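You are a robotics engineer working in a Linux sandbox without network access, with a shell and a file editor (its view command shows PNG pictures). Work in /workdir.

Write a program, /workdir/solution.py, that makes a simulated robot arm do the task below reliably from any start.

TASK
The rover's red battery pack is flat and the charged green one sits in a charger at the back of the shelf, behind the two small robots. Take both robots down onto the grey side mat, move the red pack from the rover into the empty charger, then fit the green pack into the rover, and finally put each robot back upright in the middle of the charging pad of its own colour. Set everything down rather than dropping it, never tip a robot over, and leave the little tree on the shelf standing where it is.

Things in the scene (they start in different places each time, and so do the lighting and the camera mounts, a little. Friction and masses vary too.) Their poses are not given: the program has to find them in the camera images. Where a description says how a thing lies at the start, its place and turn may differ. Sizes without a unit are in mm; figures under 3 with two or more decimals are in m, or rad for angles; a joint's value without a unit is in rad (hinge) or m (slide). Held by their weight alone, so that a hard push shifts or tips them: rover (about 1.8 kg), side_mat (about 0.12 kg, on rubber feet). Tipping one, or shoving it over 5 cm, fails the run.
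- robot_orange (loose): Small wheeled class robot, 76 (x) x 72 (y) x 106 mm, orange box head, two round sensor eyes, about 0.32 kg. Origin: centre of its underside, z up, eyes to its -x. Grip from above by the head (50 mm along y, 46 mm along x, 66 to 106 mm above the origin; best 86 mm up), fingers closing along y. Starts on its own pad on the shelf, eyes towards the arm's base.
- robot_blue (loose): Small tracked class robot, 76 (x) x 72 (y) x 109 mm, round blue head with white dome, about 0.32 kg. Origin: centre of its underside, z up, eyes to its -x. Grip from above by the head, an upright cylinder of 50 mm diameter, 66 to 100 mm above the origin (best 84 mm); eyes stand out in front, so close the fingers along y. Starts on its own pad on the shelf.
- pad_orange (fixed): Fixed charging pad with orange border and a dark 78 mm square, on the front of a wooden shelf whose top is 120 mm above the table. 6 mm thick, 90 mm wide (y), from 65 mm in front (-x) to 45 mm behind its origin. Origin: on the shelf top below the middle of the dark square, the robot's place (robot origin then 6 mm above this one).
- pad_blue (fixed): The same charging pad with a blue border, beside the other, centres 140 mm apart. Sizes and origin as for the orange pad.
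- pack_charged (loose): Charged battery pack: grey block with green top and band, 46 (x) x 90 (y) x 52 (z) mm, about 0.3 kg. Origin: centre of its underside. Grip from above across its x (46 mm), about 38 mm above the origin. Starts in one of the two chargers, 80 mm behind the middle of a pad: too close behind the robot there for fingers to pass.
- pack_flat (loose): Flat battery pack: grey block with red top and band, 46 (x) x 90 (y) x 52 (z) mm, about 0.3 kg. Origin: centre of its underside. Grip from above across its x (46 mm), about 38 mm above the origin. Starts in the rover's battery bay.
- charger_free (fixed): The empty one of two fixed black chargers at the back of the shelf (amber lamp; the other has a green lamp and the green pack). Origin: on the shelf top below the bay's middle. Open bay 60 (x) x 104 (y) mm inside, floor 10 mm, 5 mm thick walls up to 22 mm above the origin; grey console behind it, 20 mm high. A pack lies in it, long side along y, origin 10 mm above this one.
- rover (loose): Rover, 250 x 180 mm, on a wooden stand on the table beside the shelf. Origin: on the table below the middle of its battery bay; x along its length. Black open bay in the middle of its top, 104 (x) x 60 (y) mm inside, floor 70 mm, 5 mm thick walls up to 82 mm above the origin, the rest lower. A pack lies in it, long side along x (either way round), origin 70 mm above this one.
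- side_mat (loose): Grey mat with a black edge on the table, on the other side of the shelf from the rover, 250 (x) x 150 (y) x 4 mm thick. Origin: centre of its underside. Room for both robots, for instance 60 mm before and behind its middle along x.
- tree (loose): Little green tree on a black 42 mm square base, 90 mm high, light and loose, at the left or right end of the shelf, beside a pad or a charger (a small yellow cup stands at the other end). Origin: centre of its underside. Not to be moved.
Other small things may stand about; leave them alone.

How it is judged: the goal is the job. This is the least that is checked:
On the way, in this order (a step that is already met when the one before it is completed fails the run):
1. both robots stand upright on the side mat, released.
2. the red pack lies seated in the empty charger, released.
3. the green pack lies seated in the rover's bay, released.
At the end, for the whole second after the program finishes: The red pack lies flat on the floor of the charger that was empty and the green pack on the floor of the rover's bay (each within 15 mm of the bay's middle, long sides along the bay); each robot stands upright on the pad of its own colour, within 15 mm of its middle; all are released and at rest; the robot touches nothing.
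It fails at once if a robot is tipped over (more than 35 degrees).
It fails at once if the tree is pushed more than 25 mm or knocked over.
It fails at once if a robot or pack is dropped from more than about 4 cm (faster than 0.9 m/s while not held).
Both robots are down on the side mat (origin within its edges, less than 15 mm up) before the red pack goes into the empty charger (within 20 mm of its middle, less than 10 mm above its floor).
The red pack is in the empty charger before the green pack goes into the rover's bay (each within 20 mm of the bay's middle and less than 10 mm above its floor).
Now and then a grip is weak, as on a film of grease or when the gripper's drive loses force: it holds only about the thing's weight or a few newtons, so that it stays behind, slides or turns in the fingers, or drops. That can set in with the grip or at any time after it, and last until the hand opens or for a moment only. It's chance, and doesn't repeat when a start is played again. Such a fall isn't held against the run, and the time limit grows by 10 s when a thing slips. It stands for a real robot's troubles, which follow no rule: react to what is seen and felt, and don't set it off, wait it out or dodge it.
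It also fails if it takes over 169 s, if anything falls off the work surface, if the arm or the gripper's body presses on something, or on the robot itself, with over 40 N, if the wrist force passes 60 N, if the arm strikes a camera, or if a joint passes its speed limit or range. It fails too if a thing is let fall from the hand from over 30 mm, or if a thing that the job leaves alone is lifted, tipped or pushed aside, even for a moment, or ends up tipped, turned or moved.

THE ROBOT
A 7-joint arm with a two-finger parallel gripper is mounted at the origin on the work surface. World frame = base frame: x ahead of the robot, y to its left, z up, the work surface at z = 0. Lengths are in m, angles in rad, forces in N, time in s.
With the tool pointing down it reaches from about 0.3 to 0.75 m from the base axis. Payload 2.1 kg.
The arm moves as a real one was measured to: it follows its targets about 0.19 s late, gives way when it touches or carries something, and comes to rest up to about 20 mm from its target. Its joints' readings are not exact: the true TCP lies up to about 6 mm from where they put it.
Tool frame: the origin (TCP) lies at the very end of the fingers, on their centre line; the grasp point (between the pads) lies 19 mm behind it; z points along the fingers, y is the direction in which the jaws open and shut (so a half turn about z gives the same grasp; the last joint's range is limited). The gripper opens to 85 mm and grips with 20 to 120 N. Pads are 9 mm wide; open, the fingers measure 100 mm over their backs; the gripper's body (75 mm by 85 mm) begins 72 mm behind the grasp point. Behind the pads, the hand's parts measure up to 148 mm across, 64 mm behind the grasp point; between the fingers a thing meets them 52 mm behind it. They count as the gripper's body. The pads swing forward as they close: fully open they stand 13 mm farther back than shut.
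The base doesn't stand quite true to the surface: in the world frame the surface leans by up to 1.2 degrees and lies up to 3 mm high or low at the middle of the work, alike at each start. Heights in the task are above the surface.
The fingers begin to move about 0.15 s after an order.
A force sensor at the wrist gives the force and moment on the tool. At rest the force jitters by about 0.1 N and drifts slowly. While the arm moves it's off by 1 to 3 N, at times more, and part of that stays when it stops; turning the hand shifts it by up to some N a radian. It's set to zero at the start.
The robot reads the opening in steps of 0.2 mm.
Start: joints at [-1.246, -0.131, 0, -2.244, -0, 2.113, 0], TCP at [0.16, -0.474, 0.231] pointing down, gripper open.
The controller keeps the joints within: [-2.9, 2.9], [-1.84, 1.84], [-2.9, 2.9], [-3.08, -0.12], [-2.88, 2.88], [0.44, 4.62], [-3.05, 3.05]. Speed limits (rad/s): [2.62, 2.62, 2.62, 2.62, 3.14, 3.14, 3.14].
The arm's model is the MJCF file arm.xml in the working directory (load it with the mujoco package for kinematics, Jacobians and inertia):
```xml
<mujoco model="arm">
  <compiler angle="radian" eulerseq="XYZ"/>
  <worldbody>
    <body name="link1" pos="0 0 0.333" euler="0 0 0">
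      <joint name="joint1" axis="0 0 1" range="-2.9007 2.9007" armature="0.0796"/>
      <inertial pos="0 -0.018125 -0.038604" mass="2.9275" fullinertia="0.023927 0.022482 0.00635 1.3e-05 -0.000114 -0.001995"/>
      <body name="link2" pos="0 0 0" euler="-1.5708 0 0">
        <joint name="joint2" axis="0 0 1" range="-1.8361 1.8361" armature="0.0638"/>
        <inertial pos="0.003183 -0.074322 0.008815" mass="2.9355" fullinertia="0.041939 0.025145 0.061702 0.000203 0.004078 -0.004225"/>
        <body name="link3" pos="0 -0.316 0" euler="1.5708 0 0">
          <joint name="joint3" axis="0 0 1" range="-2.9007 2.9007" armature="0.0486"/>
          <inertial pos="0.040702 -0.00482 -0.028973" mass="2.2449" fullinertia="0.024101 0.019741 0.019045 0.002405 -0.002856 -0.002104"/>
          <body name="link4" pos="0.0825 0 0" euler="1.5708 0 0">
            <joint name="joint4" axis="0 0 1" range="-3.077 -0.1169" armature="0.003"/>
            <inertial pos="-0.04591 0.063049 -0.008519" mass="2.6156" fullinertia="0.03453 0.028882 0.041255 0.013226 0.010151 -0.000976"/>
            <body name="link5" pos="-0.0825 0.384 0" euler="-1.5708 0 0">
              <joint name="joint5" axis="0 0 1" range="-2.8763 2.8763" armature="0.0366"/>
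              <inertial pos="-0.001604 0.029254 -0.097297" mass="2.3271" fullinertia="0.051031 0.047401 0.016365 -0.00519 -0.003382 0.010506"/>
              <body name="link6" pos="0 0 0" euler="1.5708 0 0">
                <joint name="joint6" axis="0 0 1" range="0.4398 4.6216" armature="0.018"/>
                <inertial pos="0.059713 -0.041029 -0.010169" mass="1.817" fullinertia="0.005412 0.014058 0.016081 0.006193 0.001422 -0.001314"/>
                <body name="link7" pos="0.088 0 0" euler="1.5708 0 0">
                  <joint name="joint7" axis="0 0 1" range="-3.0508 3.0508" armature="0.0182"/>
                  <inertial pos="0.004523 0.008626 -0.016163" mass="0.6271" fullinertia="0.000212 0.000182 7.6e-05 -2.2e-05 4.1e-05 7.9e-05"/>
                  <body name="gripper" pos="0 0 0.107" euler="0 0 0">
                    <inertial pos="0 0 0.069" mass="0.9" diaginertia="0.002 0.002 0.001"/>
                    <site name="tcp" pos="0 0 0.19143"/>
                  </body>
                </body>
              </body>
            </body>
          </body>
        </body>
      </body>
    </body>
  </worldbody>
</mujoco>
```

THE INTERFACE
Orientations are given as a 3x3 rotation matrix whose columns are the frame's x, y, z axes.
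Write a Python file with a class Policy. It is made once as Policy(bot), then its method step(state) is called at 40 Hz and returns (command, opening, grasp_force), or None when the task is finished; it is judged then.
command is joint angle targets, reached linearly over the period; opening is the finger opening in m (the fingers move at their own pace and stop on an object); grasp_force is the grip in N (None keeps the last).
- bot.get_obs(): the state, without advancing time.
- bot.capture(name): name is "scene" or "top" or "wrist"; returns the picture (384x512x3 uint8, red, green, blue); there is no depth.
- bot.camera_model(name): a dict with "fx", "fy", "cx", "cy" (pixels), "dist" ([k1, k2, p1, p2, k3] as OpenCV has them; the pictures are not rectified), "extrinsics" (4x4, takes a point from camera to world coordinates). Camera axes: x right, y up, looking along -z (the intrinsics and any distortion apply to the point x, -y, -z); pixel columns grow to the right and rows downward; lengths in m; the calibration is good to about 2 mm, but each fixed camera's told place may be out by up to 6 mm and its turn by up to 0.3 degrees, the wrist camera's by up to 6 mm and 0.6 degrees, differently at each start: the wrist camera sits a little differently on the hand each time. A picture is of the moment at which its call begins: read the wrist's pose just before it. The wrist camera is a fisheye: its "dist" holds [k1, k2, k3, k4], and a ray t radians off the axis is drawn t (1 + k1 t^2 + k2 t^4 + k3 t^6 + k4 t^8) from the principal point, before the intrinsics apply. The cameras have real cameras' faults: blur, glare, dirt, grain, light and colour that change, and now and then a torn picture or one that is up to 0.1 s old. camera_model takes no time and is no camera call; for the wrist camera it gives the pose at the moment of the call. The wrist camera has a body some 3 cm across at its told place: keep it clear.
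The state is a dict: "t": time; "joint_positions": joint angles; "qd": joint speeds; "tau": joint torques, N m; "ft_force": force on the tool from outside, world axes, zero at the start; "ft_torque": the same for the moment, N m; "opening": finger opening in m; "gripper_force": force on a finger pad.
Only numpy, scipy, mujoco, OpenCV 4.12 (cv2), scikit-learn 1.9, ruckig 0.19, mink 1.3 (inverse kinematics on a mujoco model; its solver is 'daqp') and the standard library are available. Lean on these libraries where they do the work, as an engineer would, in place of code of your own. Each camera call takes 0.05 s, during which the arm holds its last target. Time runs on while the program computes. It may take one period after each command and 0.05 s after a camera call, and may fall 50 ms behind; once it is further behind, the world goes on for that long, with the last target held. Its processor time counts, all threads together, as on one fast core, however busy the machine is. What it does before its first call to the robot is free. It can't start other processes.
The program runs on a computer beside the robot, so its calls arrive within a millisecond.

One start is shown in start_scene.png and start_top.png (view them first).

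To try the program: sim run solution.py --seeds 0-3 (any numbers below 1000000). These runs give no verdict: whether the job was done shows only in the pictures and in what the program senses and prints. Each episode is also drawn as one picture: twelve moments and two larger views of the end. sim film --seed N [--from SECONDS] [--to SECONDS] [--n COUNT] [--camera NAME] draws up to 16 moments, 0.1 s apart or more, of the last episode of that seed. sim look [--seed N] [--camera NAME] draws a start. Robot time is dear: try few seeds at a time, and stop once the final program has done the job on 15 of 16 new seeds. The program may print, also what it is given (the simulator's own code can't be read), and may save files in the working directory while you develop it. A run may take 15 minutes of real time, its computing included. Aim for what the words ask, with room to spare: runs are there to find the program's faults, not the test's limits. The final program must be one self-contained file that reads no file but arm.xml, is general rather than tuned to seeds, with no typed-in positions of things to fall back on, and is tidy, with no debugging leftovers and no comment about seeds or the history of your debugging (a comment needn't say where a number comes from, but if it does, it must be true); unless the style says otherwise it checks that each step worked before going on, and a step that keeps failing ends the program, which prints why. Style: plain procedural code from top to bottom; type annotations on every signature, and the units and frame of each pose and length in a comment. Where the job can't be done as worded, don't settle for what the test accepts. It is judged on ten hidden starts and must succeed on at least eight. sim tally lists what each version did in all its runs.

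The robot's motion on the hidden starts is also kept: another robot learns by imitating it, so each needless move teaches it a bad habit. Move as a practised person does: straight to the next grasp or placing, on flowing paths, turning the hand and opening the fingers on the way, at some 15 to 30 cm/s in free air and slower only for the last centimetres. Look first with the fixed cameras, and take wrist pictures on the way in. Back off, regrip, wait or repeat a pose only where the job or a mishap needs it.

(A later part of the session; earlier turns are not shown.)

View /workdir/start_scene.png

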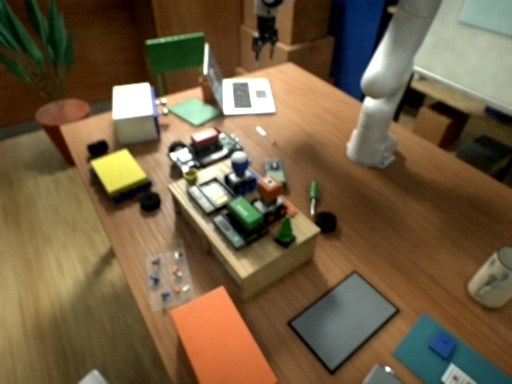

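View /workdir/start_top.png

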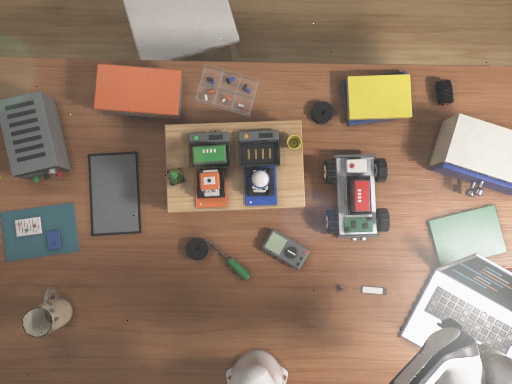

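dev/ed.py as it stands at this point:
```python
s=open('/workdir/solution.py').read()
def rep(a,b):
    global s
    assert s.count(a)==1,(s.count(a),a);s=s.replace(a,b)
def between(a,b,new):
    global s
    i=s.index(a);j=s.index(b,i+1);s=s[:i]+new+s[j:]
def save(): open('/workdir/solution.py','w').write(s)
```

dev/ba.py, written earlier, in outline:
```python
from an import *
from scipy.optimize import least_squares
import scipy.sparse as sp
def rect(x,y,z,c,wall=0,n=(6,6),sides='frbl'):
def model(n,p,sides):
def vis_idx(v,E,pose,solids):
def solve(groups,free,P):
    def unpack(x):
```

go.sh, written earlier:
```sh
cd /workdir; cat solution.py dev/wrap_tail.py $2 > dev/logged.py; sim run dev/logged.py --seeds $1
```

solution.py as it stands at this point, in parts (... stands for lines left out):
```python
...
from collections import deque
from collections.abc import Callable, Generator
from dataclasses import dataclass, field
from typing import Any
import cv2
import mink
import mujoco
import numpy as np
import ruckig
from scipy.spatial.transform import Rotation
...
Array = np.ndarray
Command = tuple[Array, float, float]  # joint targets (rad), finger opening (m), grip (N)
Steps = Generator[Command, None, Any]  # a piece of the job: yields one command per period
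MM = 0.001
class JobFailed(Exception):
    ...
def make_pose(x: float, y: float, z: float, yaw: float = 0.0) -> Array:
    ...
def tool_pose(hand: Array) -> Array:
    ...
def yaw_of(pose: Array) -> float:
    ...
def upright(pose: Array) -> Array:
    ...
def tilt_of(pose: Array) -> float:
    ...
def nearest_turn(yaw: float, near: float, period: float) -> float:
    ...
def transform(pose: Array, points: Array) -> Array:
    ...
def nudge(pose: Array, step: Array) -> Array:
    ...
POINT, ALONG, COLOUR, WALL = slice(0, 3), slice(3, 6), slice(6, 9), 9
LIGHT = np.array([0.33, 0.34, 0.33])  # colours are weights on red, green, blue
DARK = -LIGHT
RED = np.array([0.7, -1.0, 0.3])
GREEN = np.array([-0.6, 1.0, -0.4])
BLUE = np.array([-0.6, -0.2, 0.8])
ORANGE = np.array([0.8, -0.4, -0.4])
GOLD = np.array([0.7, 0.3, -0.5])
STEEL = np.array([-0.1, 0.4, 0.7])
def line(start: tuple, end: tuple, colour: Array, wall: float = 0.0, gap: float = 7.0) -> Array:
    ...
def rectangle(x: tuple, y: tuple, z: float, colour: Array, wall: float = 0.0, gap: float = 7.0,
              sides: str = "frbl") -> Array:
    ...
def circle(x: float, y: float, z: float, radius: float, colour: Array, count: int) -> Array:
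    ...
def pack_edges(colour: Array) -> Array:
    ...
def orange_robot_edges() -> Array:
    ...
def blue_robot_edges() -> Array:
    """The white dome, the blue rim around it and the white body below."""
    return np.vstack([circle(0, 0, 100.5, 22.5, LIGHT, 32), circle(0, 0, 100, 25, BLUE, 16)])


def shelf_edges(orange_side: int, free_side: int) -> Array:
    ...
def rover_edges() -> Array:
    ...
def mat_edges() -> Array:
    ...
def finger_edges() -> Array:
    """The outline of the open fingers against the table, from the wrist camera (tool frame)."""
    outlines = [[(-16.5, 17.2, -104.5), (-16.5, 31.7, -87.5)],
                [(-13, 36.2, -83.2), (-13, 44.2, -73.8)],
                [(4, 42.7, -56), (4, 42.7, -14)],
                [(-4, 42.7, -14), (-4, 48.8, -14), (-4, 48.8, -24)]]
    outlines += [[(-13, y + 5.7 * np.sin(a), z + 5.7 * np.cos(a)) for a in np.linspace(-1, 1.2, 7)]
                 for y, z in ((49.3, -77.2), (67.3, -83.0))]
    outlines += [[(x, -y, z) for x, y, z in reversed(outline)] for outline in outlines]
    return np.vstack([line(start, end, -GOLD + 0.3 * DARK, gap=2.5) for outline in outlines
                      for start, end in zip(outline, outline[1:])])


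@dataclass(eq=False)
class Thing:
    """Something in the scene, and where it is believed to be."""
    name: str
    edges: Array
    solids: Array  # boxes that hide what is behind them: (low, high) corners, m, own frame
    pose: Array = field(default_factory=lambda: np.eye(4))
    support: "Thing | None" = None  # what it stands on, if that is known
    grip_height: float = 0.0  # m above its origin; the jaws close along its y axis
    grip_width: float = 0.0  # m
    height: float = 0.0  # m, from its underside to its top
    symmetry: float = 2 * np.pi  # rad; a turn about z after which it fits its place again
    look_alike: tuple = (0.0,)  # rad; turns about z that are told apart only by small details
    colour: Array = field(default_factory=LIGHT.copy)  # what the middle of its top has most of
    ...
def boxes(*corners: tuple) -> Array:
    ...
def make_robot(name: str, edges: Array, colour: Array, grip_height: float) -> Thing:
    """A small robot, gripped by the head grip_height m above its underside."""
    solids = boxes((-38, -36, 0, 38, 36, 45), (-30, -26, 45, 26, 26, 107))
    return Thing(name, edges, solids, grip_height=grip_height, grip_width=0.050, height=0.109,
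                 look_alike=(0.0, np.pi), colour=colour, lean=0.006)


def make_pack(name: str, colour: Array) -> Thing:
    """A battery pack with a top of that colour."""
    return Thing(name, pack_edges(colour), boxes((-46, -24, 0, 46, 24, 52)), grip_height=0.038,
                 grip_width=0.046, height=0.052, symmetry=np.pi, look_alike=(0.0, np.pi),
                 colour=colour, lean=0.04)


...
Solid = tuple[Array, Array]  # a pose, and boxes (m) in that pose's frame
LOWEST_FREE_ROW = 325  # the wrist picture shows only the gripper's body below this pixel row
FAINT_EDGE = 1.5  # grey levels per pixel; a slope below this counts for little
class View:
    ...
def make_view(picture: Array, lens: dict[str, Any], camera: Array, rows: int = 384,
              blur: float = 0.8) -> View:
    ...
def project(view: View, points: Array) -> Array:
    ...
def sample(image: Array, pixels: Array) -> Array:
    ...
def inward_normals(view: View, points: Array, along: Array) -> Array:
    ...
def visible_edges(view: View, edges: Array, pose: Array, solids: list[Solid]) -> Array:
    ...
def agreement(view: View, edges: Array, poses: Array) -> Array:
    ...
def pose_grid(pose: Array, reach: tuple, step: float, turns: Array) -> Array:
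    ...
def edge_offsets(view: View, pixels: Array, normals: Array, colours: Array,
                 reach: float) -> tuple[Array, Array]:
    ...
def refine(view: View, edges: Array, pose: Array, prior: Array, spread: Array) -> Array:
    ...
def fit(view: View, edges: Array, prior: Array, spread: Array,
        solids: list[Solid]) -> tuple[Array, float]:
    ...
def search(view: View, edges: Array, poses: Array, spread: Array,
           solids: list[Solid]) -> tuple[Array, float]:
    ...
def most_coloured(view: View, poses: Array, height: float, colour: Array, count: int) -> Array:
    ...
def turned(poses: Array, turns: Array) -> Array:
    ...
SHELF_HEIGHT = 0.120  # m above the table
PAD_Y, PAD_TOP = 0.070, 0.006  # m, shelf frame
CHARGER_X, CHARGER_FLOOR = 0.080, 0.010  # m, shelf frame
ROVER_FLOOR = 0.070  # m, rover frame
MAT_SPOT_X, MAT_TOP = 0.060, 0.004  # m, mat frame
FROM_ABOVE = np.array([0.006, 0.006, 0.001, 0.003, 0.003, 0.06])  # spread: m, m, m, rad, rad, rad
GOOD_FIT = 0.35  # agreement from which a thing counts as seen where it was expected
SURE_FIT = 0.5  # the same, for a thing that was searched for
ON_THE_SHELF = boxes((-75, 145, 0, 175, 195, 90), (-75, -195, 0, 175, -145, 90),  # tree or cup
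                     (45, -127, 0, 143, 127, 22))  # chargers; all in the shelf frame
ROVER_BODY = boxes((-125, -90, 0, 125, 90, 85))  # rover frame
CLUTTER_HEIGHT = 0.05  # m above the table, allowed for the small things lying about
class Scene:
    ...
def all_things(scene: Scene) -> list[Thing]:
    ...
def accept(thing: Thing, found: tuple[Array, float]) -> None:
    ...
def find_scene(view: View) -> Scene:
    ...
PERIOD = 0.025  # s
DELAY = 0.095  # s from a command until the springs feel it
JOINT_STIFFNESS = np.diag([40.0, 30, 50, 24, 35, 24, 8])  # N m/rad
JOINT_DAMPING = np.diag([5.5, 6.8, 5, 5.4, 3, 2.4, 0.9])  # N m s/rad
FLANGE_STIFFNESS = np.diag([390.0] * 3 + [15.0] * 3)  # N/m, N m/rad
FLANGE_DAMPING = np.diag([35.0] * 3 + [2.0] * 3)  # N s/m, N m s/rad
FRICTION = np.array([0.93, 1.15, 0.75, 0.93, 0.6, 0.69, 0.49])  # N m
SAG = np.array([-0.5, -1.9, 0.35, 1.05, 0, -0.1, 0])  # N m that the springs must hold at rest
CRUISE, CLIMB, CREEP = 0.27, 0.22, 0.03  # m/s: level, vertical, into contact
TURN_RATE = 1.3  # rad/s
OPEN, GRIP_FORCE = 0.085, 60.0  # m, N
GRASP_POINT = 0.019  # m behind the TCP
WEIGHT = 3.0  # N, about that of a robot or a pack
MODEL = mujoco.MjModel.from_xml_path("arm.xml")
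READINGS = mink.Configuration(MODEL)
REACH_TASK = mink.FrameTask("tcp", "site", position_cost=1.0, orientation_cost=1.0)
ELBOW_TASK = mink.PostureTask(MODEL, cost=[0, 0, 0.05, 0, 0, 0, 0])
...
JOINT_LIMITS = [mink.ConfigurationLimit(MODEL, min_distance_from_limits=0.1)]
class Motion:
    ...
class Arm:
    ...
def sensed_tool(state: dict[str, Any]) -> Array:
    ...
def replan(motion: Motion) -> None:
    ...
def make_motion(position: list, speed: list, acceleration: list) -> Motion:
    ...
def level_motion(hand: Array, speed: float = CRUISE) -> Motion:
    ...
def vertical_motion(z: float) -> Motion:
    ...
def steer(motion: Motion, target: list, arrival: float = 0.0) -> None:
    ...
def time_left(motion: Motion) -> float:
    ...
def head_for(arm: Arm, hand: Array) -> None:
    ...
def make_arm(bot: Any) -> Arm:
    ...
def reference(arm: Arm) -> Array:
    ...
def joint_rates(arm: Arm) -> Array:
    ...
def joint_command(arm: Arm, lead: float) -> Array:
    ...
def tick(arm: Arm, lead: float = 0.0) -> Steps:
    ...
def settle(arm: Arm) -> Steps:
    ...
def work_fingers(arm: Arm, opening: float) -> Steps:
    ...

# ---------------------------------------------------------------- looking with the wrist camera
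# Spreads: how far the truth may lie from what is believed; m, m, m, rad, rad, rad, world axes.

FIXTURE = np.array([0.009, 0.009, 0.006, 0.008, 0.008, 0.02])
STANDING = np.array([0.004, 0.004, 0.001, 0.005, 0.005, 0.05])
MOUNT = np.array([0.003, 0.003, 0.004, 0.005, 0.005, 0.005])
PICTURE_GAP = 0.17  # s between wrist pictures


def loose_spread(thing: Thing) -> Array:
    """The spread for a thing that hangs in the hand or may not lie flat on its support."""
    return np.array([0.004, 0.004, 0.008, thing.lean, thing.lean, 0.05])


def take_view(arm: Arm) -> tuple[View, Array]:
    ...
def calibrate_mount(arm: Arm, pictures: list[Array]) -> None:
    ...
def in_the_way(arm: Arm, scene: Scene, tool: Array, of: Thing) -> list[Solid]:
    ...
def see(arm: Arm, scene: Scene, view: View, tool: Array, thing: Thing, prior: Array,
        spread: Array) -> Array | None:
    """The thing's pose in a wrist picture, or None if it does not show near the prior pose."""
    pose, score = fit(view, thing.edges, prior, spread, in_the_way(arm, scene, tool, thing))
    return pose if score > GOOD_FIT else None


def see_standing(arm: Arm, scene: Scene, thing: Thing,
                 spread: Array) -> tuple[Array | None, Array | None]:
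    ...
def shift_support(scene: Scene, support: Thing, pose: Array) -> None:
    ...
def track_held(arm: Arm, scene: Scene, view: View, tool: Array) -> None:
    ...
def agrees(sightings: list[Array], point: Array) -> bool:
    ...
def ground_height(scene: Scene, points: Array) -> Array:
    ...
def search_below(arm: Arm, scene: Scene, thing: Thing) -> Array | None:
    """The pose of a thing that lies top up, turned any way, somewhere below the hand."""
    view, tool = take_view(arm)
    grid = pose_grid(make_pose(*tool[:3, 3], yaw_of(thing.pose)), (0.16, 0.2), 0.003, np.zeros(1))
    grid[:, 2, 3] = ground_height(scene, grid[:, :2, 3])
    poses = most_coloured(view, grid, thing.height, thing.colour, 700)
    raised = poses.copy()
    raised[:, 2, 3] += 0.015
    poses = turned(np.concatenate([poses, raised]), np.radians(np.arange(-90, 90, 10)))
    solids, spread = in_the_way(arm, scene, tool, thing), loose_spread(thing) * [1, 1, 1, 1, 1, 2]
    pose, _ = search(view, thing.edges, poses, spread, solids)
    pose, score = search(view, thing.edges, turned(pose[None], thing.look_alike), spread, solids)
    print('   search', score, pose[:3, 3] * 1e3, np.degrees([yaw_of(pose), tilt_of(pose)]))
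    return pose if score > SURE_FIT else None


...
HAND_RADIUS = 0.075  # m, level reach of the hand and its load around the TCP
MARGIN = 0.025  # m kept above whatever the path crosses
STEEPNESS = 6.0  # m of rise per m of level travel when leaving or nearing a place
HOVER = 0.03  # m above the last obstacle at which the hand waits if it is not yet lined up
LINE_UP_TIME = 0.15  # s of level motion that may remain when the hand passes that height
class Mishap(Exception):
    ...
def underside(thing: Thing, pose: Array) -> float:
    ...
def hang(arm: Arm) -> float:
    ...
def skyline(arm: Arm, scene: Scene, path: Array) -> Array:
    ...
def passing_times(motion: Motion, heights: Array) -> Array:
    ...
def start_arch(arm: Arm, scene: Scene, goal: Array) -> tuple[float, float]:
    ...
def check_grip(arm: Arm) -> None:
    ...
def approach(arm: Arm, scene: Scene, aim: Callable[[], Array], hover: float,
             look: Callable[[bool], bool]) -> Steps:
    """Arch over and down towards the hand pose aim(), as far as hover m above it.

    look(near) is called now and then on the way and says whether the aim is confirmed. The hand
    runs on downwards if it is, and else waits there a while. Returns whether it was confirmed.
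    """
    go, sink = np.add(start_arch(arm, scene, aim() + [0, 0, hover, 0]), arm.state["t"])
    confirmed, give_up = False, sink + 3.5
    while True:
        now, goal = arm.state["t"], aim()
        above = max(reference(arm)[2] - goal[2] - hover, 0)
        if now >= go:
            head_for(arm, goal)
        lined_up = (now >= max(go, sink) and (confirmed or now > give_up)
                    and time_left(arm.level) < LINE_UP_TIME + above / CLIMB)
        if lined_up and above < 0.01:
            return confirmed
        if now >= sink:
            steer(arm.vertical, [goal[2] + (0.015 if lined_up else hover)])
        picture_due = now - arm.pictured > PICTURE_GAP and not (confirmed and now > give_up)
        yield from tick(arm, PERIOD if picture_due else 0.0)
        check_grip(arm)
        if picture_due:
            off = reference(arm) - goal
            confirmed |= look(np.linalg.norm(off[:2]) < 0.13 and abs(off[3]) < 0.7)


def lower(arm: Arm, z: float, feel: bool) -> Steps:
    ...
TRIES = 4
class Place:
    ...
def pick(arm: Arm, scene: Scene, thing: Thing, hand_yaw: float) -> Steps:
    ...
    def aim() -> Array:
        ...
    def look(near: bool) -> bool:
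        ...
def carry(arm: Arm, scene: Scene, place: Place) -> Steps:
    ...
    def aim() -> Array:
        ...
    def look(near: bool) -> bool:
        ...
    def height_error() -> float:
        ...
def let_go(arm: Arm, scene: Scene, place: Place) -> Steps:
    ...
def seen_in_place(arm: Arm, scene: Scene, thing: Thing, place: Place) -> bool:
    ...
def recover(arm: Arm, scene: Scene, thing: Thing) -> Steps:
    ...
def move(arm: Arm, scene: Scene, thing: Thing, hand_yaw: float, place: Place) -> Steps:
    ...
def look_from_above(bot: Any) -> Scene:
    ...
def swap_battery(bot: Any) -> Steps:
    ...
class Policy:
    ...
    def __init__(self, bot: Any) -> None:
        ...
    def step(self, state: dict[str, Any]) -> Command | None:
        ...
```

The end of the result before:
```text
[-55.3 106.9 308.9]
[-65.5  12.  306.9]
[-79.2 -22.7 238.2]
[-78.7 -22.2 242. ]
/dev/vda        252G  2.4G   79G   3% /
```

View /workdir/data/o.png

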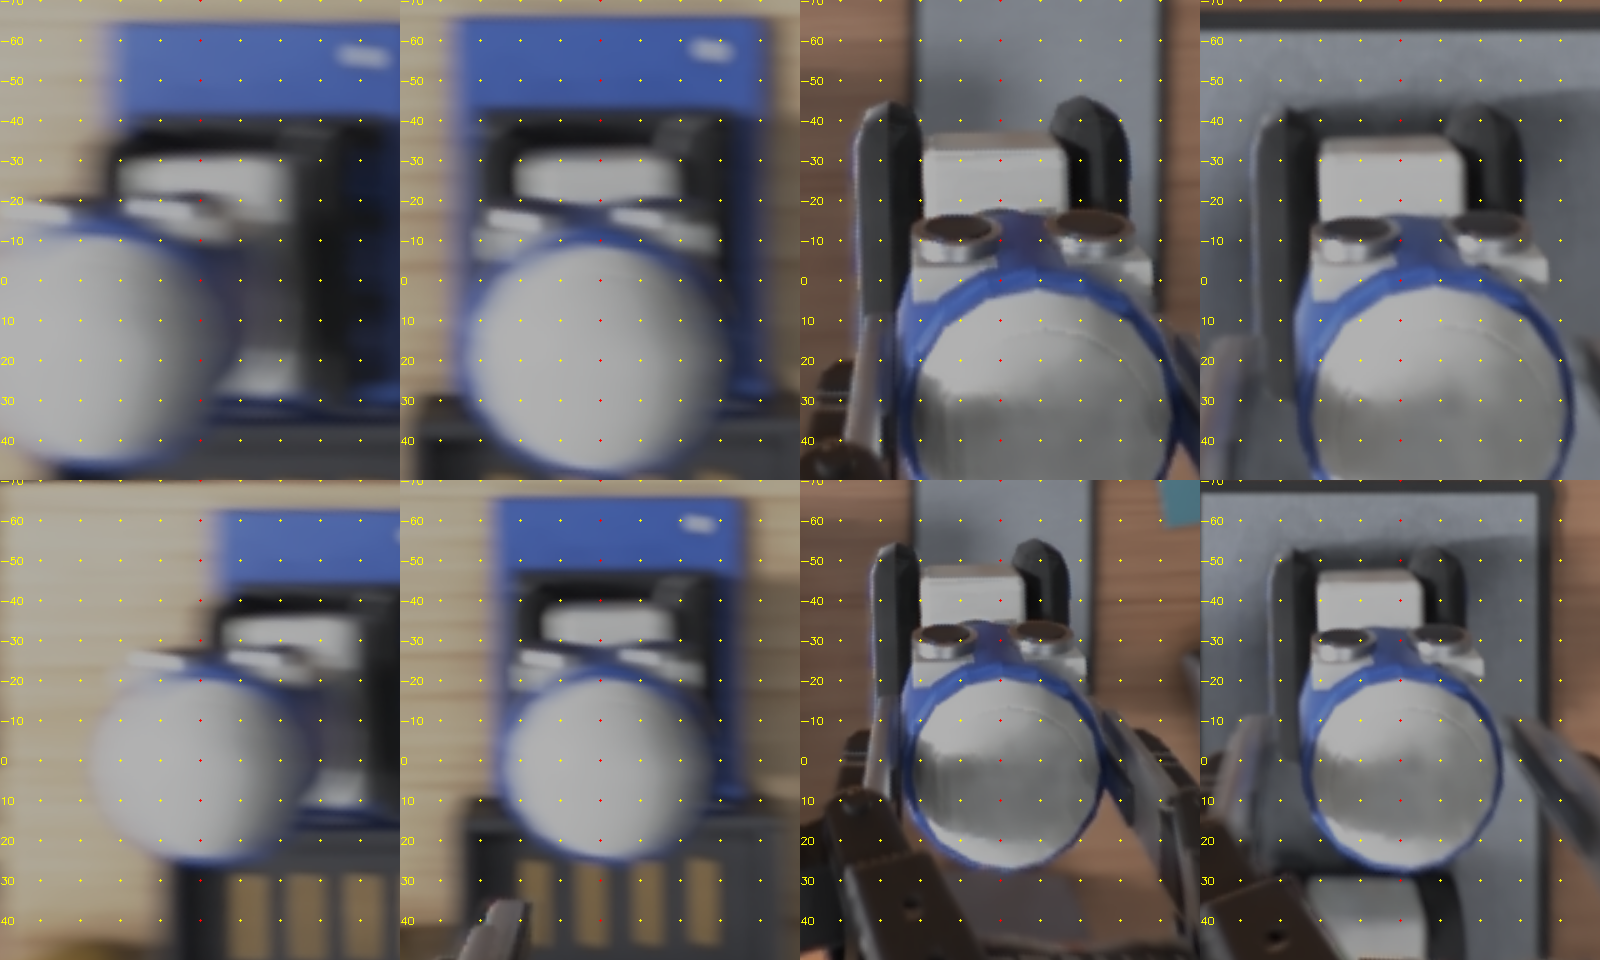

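```bash
cd /workdir; cat > dev/e3.py <<'E'
from ed import *
rep('''    return np.vstack([circle(0, 0, 100.5, 22.5, LIGHT, 32), circle(0, 0, 100, 25, BLUE, 16)])''','''    return np.vstack([circle(0, 0, 100.5, 22.5, LIGHT, 32), circle(0, 0, 100, 25, BLUE, 16),
                      rectangle((-33, -20), (-19, 19), 35, LIGHT, gap=4, sides="frl"),
                      rectangle((20, 33), (-19, 19), 35, LIGHT, gap=4, sides="rbl")])''')
rep('''    look_alike: tuple = (0.0,)  # rad; turns about z that are told apart only by small details
''','''    core: Array = field(default_factory=lambda: boxes())  # boxes that hide some of its own edges
''')
rep('look_alike=(0.0, np.pi), colour=colour, lean=0.006','core=boxes((-22, -22, 66, 22, 22, 98)), colour=colour, lean=0.006')
rep('''symmetry=np.pi, look_alike=(0.0, np.pi),
                 colour=colour''','''symmetry=np.pi, colour=colour''')
rep('''    pose, score = search(view, thing.edges, turned(pose[None], thing.look_alike), spread, solids)
''','''    either_way = turned(pose[None], np.arange(0, 2 * np.pi, thing.symmetry))
    pose, score = search(view, thing.edges, either_way, spread, solids + [(pose, thing.core)])
''')
rep('''    pose, score = fit(view, thing.edges, prior, spread, in_the_way(arm, scene, tool, thing))
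''','''    solids = in_the_way(arm, scene, tool, thing) + [(prior, thing.core)]
    pose, score = fit(view, thing.edges, prior, spread, solids)
''')
rep('''            confirmed |= look(np.linalg.norm(off[:2]) < 0.13 and abs(off[3]) < 0.7)
''','''            sharp = np.hypot(*arm.level.profile.current_velocity[:2]) < SHARP_SPEED
            confirmed |= look(np.linalg.norm(off[:2]) < 0.13 and abs(off[3]) < 0.7) and sharp
''')
rep('''PICTURE_GAP = 0.17  # s between wrist pictures
''','''PICTURE_GAP = 0.14  # s at least between wrist pictures
SHARP_SPEED = 0.16  # m/s; pictures taken faster than this are too blurred to rely on
''')
save()
E
python dev/e3.py; rm data/run_*; time bash dev/go.sh 2-5
```

```text
seed 2: ran (55.95 s, 0.75 s of it while the program computed)
  peaks (forces smoothed over 0.04 s; joint_speed as a share of its limit): {'wrist_N': 6.94, 'joint_speed': 0.41}
  printed:
    log 12790
       contact True [ 0.2 -0.6 -4.3]
       placed [-5.8 -1.9  0.2] [-1.   0.5]
    9.2 s: the blue robot is on the mat.
       contact True [ 0.1 -0.9 -0.2]
       placed [ 0.7 -1.  -0.1] [-1.3  0.1]
    18.4 s: the orange robot is on the mat.
       contact True [0.1 0.1 2.7]
       placed [-1.3 -0.5  2.5] [179.9   1.6]
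    28.1 s: the red pack is in the empty charger.
       contact True [ 1.1 -0.2  1.7]
       placed [ 1.4 -0.2  2.6] [0.  0.3]
    34.9 s: the green pack is in the rover.
       contact True [ 0.8 -0.2 -1.5]
       placed [ 1.3 -0.5 -1.8] [-0.8  0.3]
    45.0 s: the orange robot is on its pad.
       contact True [-0.   0.7 -5.2]
       placed [-0.7 -0.3 -3.4] [1.  0.5]
    53.5 s: the blue robot is on its pad.
seed 3: ran (53.97 s, 0.84 s of it while the program computed)
  peaks (forces smoothed over 0.04 s; joint_speed as a share of its limit): {'wrist_N': 7.38, 'joint_speed': 0.59}
  printed:
    log 75303
       contact True [ 0.9 -0.6 -1.2]
       placed [ 0.4 -1.6  1. ] [0.1 0.2]
    9.5 s: the orange robot is on the mat.
       contact True [ 0.5  0.6 -2.3]
       placed [ 0.4 -0.7 -1.8] [-0.1  0.1]
    17.6 s: the blue robot is on the mat.
       contact True [0.4 0.5 3.6]
       placed [-1.9 -0.3  2. ] [179.5   1.4]
    26.2 s: the red pack is in the empty charger.
       contact True [ 0.1 -0.6  1.1]
       placed [-0.2 -1.4  1.5] [-0.1  0.4]
    33.0 s: the green pack is in the rover.
       contact True [ 0.4  0.4 -4.8]
       placed [ 1.8  0.1 -3.4] [1.  0.8]
    42.9 s: the blue robot is on its pad.
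       contact True [ 0.3 -0.6 -2.1]
       placed [ 2.6 -1.4 -1.5] [-1.3  0.1]
    51.5 s: the orange robot is on its pad.
seed 4: ran (54.94 s, 0.72 s of it while the program computed)
  peaks (forces smoothed over 0.04 s; joint_speed as a share of its limit): {'wrist_N': 7.86, 'joint_speed': 0.34}
  printed:
    log 08075
       contact True [ 0.1 -0.9  2.2]
       placed [-0.2 -1.6  2.3] [-0.3  0.3]
    8.6 s: the orange robot is on the mat.
       contact True [ 0.4 -0.6 -3.3]
       placed [ 0.2  0.  -2.9] [2.2 0.4]
    16.7 s: the blue robot is on the mat.
       contact True [ 0.2 -0.8  2.4]
       placed [-2.2 -1.2  2.7] [-180.     1.7]
    26.4 s: the red pack is in the empty charger.
       contact True [0.5 0.2 1.9]
       placed [1.7 0.6 2.3] [-0.2  0.4]
    33.8 s: the green pack is in the rover.
       contact True [ 0.2 -0.7 -4.8]
       placed [ 0.5 -1.6 -4.5] [0.6 0.4]
    44.0 s: the blue robot is on its pad.
       contact True [1.2 0.5 0.5]
       placed [ 1.7 -0.7  0.9] [-0.4  0.5]
    52.5 s: the orange robot is on its pad.
seed 5: ran (53.96 s, 0.86 s of it while the program computed)
  peaks (forces smoothed over 0.04 s; joint_speed as a share of its limit): {'wrist_N': 6.9, 'joint_speed': 0.34}
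  printed:
    log 43626
       contact True [ 0.9 -0.  -3.9]
       placed [-1.1  0.1 -3.4] [1.5 0.4]
    9.5 s: the blue robot is on the mat.
       contact True [ 0.3 -0.8  1.9]
       placed [ 0.5 -1.6  0.9] [-1.5  0.1]
    17.8 s: the orange robot is on the mat.
       contact True [-0.   0.1  1.6]
       placed [-1.2 -0.9  2. ] [-179.8    1.6]
    26.8 s: the red pack is in the empty charger.
       contact True [0.9 0.2 1.9]
       placed [1.8 0.3 1.6] [-0.3  0.1]
    33.1 s: the green pack is in the rover.
       contact True [ 0.5  0.4 -2. ]
       placed [ 0.2 -1.  -1.5] [-0.3  0. ]
    43.1 s: the orange robot is on its pad.
       contact True [ 0.2  0.4 -4.7]
       placed [-0.8 -1.1 -4.2] [0.6 0.2]
    51.4 s: the blue robot is on its pad.
seed 2 drawn, picture: /workdir/pics/film_26_2.png
seed 3 drawn, picture: /workdir/pics/film_26_3.png
seed 4 drawn, picture: /workdir/pics/film_26_4.png
seed 5 drawn, picture: /workdir/pics/film_26_5.png
4 run

real	2m56.380s
user	0m0.039s
sys	0m0.015s
```

```bash
cd /workdir; python dev/an.py 12790 | awk '!/H /' | head -120; cat > dev/ba2.py <<'E'
from ba import *
import ba
P=dict(P0,bx0=-110,bx1=-64,by=43,bz=55,dy=56.7,dz=47,wx0=70,wx1=109,wy=30,wz=67,ux=88.7,uy=15.6,ur=6.7,uz=70,c1x=-88,c1y=-20,c1a=9.5,c1b=7.5,c2x=-86,c2y=15.7,c2a=10,c2b=6.3,cz=58,px=42,py=20,mw=3.3,fx=-33,fy=19,fz=35)
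m0=ba.model
def model(n,p,sides):
    E=m0(n,p,sides)
    if 'blue' in n: E=np.vstack([E,rect((p['fx'],-20),(-p['fy'],p['fy']),p['fz'],LIGHT,n=(8,3),sides='frl')])
    return E
ba.model=model
G=[]
for id in sys.argv[1:]:
    L=load(id);by={}
    for f in L['fits']: by.setdefault(f['pic'],[]).append(f)
    for i,fs in by.items():
        o,im,m=L['pics'][i]
        if len(fs)!=2 or fs[1]['held'] or fs[0]['held'] or abs(o['qd'][:6]).max()>.25 or min(f['score'] for f in fs)<.55: continue
        if sum(g['views'][0][1][1][0]==fs[1]['name'] and g['id']==id for g in G)>=5: continue
        z={'mat':.004,'rover':.07,'shelf':.01 if 'pack' in fs[1]['name'] else .006}[fs[0]['name']]
        loc=upright(np.linalg.inv(fs[0]['pose'])@fs[1]['pose']);loc[2,3]=z
        G.append(dict(id=id,sides=L['sides'],local=loc,w=[.1,.1,.1,1.5,1.5,.3],views=[(make_view(im,m,fs[0]['camera'],325),[(fs[0]['name'],fs[0]['solids'],0),(fs[1]['name'],fs[1]['solids'],1)],fs[0]['pose'])]))
print(len(G))
x,U=solve(G,[k for k in P if k not in('rx','ry','pz','oz','dzz','br') and not k.startswith('c1')],P)
E
python dev/ba2.py 12790 75303 08075 43626
```

View /workdir/data/o.png

View /workdir/pics/film_26_2.png

```text
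  6  2.65 v0.48 shelf   0.67 [588.1 -35.5 117.4] [ 0.2  0.  -3.6]
  6  2.65 v0.48 blue r  0.74 [ 583.8 -106.2  123.4] [-0.   0.  -3.8]
  7  2.83 v0.42 shelf   0.73 [588.3 -35.4 117.6] [ 0.2  0.2 -3.7]
  7  2.83 v0.42 blue r  0.74 [ 581.2 -108.4  123.4] [-0.1  0.1 -1.5]
  8  3.00 v0.53 shelf   0.75 [588.5 -35.4 117.9] [ 0.3  0.3 -3.8]
  8  3.00 v0.53 blue r  0.73 [ 581.5 -106.8  123.8] [-0.2 -0.  -0.3]
  9  3.17 v0.36 shelf   0.69 [588.4 -35.1 117.4] [ 0.6  0.6 -3.9]
  9  3.17 v0.36 blue r  0.71 [ 581.7 -106.1  123.8] [-0.1  0.   0.4]
 10  3.35 v0.15 shelf   0.76 [587.9 -35.2 118.7] [ 0.2  0.8 -4.1]
 10  3.35 v0.15 blue r  0.85 [ 581.  -105.   124.3] [0.1 0.  1.3]
 11  3.52 v0.05 shelf   0.75 [587.7 -34.7 118.8] [ 0.2  0.7 -4. ]
 11  3.52 v0.05 blue r  0.86 [ 581.6 -104.4  123.5] [0.1 0.  3. ]
 12  3.70 v0.02 shelf   0.76 [587.7 -34.8 118.7] [ 0.3  0.8 -4. ]
 12  3.70 v0.02 blue r  0.87 [ 582.  -104.2  122.3] [ 0.  -0.   3.3]
 22  6.67 v0.65 mat     0.82 [ 576.8 -389.2    1.6] [ 0.1 -0.   2.8]
 23  6.85 v0.81 mat     0.83 [ 576.4 -389.5    2.3] [0.1 0.2 2.6]
 24  7.03 v0.96 mat     0.78 [ 575.9 -389.3    1. ] [-0.   0.   2.7]
 25  7.20 v0.68 mat     0.84 [ 576.8 -395.9    1.1] [0.1 0.  2.5]
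 26  7.38 v0.32 mat     0.85 [ 575.7 -388.9    1.4] [ 0.  -0.   2.4]
 27  7.55 v0.58 mat     0.86 [ 575.6 -388.3    0.8] [-0.   0.   2.3]
 28  7.72 v0.51 mat     0.85 [ 575.4 -387.6    0.9] [-0.   0.1  2.2]
 29  7.90 v0.47 mat     0.85 [ 575.3 -387.2    0.6] [-0.1  0.   2.3]
 30  9.20 v0.00 mat     0.87 [ 576.1 -385.9    1.1] [ 0.4 -0.   2.3]
 30  9.20 v0.00 blue r  0.70 [ 630.4 -385.6    5. ] [-0.1  0.   1.3]
 31 11.00 v0.41 shelf   0.66 [587.4 -24.9 119. ] [ 0.4  0.9 -4.4]
 31 11.00 v0.41 orange  0.77 [595.4  46.1 123.8] [ 0. -0. -6.]
 32 11.18 v0.36 shelf   0.64 [588.1 -32.7 118.5] [ 0.2  0.8 -4.1]
 32 11.18 v0.36 orange  0.76 [596.1  38.8 123.4] [ 0.  -0.  -6.6]
 33 11.35 v0.38 shelf   0.70 [588.2 -33.  118.7] [ 0.1  0.7 -4.1]
 33 11.35 v0.38 orange  0.80 [596.5  38.8 123.3] [ 0.  -0.  -6.4]
 34 11.53 v0.28 shelf   0.71 [587.2 -19.4 116. ] [ 0.2  0.4 -4.3]
 34 11.53 v0.28 orange  0.79 [596.2  52.9 120.6] [ 0. -0. -6.]
 35 11.70 v0.14 shelf   0.75 [588.2 -34.4 120.5] [ 0.2  0.9 -4.1]
 35 11.70 v0.14 orange  0.86 [596.3  37.  124.9] [ 0.   0.  -6.8]
 47 15.10 v0.41 mat     0.81 [ 576.4 -389.8    5.2] [0.  0.1 2.3]
 48 15.28 v0.40 mat     0.77 [ 576.  -390.2    2.9] [0.  0.  2.3]
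 49 15.45 v0.27 mat     0.85 [ 575.7 -389.5    4.1] [ 0.  -0.   2.5]
 50 15.62 v0.49 mat     0.87 [ 575.6 -388.9    3.8] [ 0.  -0.   2.5]
 51 15.80 v0.50 mat     0.88 [ 575.9 -388.3    3.2] [-0.  -0.   2.4]
 52 15.97 v0.44 mat     0.87 [ 575.9 -387.9    1.8] [ 0.  -0.   2.4]
 53 16.15 v0.46 mat     0.72 [ 575.  -385.6   -0. ] [-0.   0.   2.5]
 54 16.32 v0.28 mat     0.85 [ 576.2 -387.     2.2] [0.  0.  2.5]
 55 16.50 v0.05 mat     0.86 [ 576.3 -386.5    1.9] [0.1 0.  2.6]
 56 16.68 v0.08 mat     0.86 [ 576.4 -386.7    1.4] [0.1 0.  2.5]
 57 16.85 v0.08 mat     0.86 [ 576.2 -386.6    1.9] [0.1 0.  2.6]
 58 17.02 v0.01 mat     0.87 [ 576.2 -386.7    1.8] [0.  0.  2.5]
 59 18.40 v0.00 mat     0.87 [ 576.1 -386.3    2. ] [0.1 0.  2.4]
 59 18.40 v0.00 orange  0.82 [ 516.9 -389.8    6. ] [-0.   0.1  1.1]
 60 21.57 v0.45 rover   0.59 [578.7 346.9  -5.4] [-0.1  0.1  5.9]
 60 21.57 v0.45 red pa  0.76 [576.9 350.9  65.1] [-0.   0.   4.4]
 61 21.75 v0.45 rover   0.70 [578.4 347.7  -4.8] [-0.   0.2  6.2]
 61 21.75 v0.45 red pa  0.80 [576.8 349.2  65.7] [-0.   0.   4.5]
 62 21.93 v0.48 rover   0.71 [578.2 348.8  -4. ] [-0.1 -0.3  6.3]
 62 21.93 v0.48 red pa  0.77 [576.6 349.2  66.7] [-0.1  0.   4.7]
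 63 22.10 v0.45 rover   0.76 [578.2 347.2  -3.5] [-0.3  0.   6.1]
 63 22.10 v0.45 red pa  0.83 [575.8 348.5  68.1] [-0.1 -0.   4.6]
 64 22.27 v0.26 rover   0.81 [578.3 347.   -2.8] [-0.7  0.3  6.2]
 64 22.27 v0.26 red pa  0.86 [575.2 348.1  69.1] [-0.  -0.   4.9]
 65 22.45 v0.07 rover   0.83 [577.7 347.3  -3. ] [-0.5  0.3  6.5]
 65 22.45 v0.07 red pa  0.88 [574.8 348.5  69.1] [ 0.  -0.   5.4]
 78 26.00 v0.41 shelf   0.69 [587.4 -34.9 119.8] [ 0.6  0.5 -4.1]
 79 26.18 v0.40 shelf   0.72 [586.8 -34.8 118.9] [ 0.6  0.5 -4. ]
 80 26.35 v0.36 shelf   0.76 [586.4 -35.6 117.2] [ 0.5  0.5 -4.4]
 81 26.52 v0.27 shelf   0.72 [589.3 -39.5 112.6] [ 0.4  0.2 -5.9]
 82 26.70 v0.23 shelf   0.76 [586.2 -35.  117.3] [ 0.3  0.8 -4.5]
 83 28.15 v0.00 shelf   0.70 [585.5 -34.3 117.7] [ 0.2  0.7 -4.1]
 83 28.15 v0.00 red pa  0.88 [ 660.7 -111.1  130.9] [  0.8   2.2 -94.2]
 84 28.75 v0.33 shelf   0.51 [583.  -31.5 123.6] [ 0.4  0.1 -4.4]
 84 28.75 v0.33 green   0.77 [675.4  38.1 133.8] [ -0.    0.  -93.6]
 85 28.93 v0.25 shelf   0.76 [585.9 -34.5 118.4] [ 0.3  0.8 -4.1]
 85 28.93 v0.25 green   0.75 [674.2  34.7 127.1] [  0.   0. -94.]
 86 29.10 v0.33 shelf   0.67 [586.  -35.4 119. ] [ 0.3  0.9 -4.1]
 86 29.10 v0.33 green   0.74 [674.1  35.  128.2] [  0.    0.  -93.9]
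 87 29.27 v0.30 shelf   0.65 [586.1 -35.7 119.1] [ 0.3  0.7 -4.1]
 87 29.27 v0.30 green   0.72 [674.   31.8 128.5] [ -0.   -0.  -93.8]
 88 29.45 v0.17 shelf   0.77 [585.8 -34.5 119.2] [-0.1  0.5 -4.3]
 88 29.45 v0.17 green   0.85 [673.9  32.2 130.2] [  0.    0.1 -93.8]
 89 29.62 v0.15 shelf   0.78 [585.8 -34.9 119.5] [-0.1  0.6 -4.3]
 89 29.62 v0.15 green   0.88 [673.9  32.7 131. ] [  0.    0.2 -93.8]
 90 29.80 v0.03 shelf   0.75 [585.8 -34.6 119. ] [ 0.1  0.5 -4.3]
 90 29.80 v0.03 green   0.88 [673.9  33.2 130.8] [  0.    0.1 -93.9]
102 33.10 v0.35 rover   0.70 [577.3 345.5  -3.7] [ 0.3 -0.   6.7]
103 33.27 v0.34 rover   0.70 [577.8 347.3  -3.2] [0.  0.1 7.3]
104 33.45 v0.33 rover   0.72 [578.  346.9  -5.8] [-0.   0.2  6.7]
105 33.62 v0.48 rover   0.75 [577.9 346.8  -4.6] [-0.3  0.3  6.3]
106 33.80 v0.48 rover   0.76 [577.3 347.4  -3.4] [-0.3  0.3  6.5]
107 34.85 v0.00 rover   0.80 [576.1 348.6  -3.4] [-0.3  0.1  6.6]
107 34.85 v0.00 green   0.87 [577.2 348.7  69.3] [-0.1 -0.   6.6]
108 37.85 v0.43 mat     0.80 [ 576.9 -386.9    5.4] [0.  0.  2.7]
108 37.85 v0.43 orange  0.74 [ 516.4 -394.3    9.4] [ 0.  -0.   0.9]
109 38.02 v0.40 mat     0.75 [ 576.5 -387.4    2.6] [0.1 0.1 2.8]
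109 38.02 v0.40 orange  0.79 [ 516.6 -394.5    6.7] [ 0.  -0.   2.1]
110 38.20 v0.44 mat     0.79 [ 575.2 -404.     0.5] [0.2 0.1 2.8]
110 38.20 v0.44 orange  0.80 [ 515.6 -410.9    4.5] [0.  0.  1.6]
111 38.38 v0.40 mat     0.78 [ 575.8 -387.8    2.8] [0.2 0.1 2.8]
111 38.38 v0.40 orange  0.82 [ 515.9 -393.2    7. ] [0.  0.  1.7]
112 38.55 v0.37 mat     0.83 [ 576.1 -387.6    1.5] [0.  0.1 2.5]
112 38.55 v0.37 orange  0.87 [ 516.4 -391.6    5.7] [0. 0. 1.]
127 42.62 v0.46 shelf   0.65 [588.2 -35.1 120.9] [ 0.2  0.3 -4. ]
128 42.80 v0.45 shelf   0.64 [589.  -33.3 116.9] [ 0.2  0.5 -4. ]
129 42.98 v0.35 shelf   0.60 [589.  -33.1 116.7] [-0.1  0.4 -4. ]
130 43.15 v0.28 shelf   0.78 [588.7 -34.9 118.5] [ 0.1 -0.  -4. ]
131 43.33 v0.11 shelf   0.76 [588.4 -34.1 119.9] [ 0.1  0.2 -4. ]
132 43.50 v0.04 shelf   0.79 [588.2 -33.9 120.3] [ 0.   0.3 -4. ]
133 45.02 v0.00 shelf   0.81 [587.8 -32.8 120.3] [-0.   0.3 -3.9]
133 45.02 v0.00 orange  0.81 [593.8  36.5 124.1] [ 0.1  0.  -4.6]
134 47.02 v0.53 mat     0.82 [ 576.3 -388.7    2. ] [0.  0.  2.8]
134 47.02 v0.53 blue r  0.66 [ 633.3 -392.5    6.2] [-0.  -0.1  3. ]
135 47.20 v0.48 mat     0.85 [ 576.1 -388.8    3.3] [0.3 0.4 2.6]
135 47.20 v0.48 blue r  0.75 [ 632.2 -389.6    7. ] [-0.1 -0.1  3.8]
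136 47.38 v0.57 mat     0.78 [ 576.  -388.9    1.7] [0.1 0.2 2.8]
136 47.38 v0.57 blue r  0.70 [ 631.9 -390.2    5.5] [0.  0.  3.7]
137 47.55 v0.52 mat     0.81 [ 576.  -387.7    2. ] [0.1 0.1 2.6]
137 47.55 v0.52 blue r  0.76 [ 631.7 -387.7    5.9] [0.1 0.  4.4]
138 47.73 v0.25 mat     0.83 [ 575.6 -387.2    1.8] [0.1 0.1 2.5]
138 47.73 v0.25 blue r  0.81 [ 631.7 -386.6    5.2] [0.2 0.  3.5]
139 47.90 v0.02 mat     0.85 [ 575.4 -386.9    1.1] [0.2 0.1 2.3]
139 47.90 v0.02 blue r  0.84 [ 632.2 -386.3    3.8] [0.1 0.  3.7]
151 51.15 v0.57 shelf   0.77 [587.6 -33.8 114.6] [ 0.4  0.3 -4.3]
152 51.33 v0.52 shelf   0.63 [587.4 -39.2 117. ] [ 0.5  0.2 -4.1]
57
median res 0.29952489767269386
median res 0.2734326767738579
median res 0.25952427804274053
median res 0.2577064744043169
{'bx0': -109.2, 'bx1': -63.8, 'by': 43.0, 'bz': 55.2, 'dy': 57.5, 'dz': 44.0, 'wx0': 70.0, 'wx1': 110.1, 'wy': 30.7, 'wz': 66.6, 'ux': 89.0, 'uy': 15.5, 'ur': 6.8, 'uz': 70.2, 'c2x': -85.5, 'c2y': 15.4, 'c2a': 10.0, 'c2b': 6.1, 'cz': 59.6, 'px': 42.6, 'py': 20.1, 'm0': 2.7, 'm1': 13.5, 'mw': 3.5, 'ox': 10.5, 'oy': 15.4, 'hx': 22.3, 'hy': 24.6, 'kz': 109.5, 'kr': 5.1, 'kx': -0.8, 'dr': 22.0, 'dxx': 0.5, 'sx0': -75.2, 'sx1': 172.8, 'sy': 194.5, 'lx': -55.6, 'ly': 30.0, 'nx': 143.3, 'ny': 55.9, 'ex0': 123.1, 'ex1': 137.0, 'ey0': -39.3, 'ey1': 0.1, 'ax': 130.1, 'ay': 35.4, 'gx': 15.4, 'gw': 3.3, 'qx': 25.5, 'qy': 22.1, 'qw': 3.8, 'ix': 118.7, 'iy': 69.0, 'fx': -32.7, 'fy': 18.0, 'fz': 38.3}
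```

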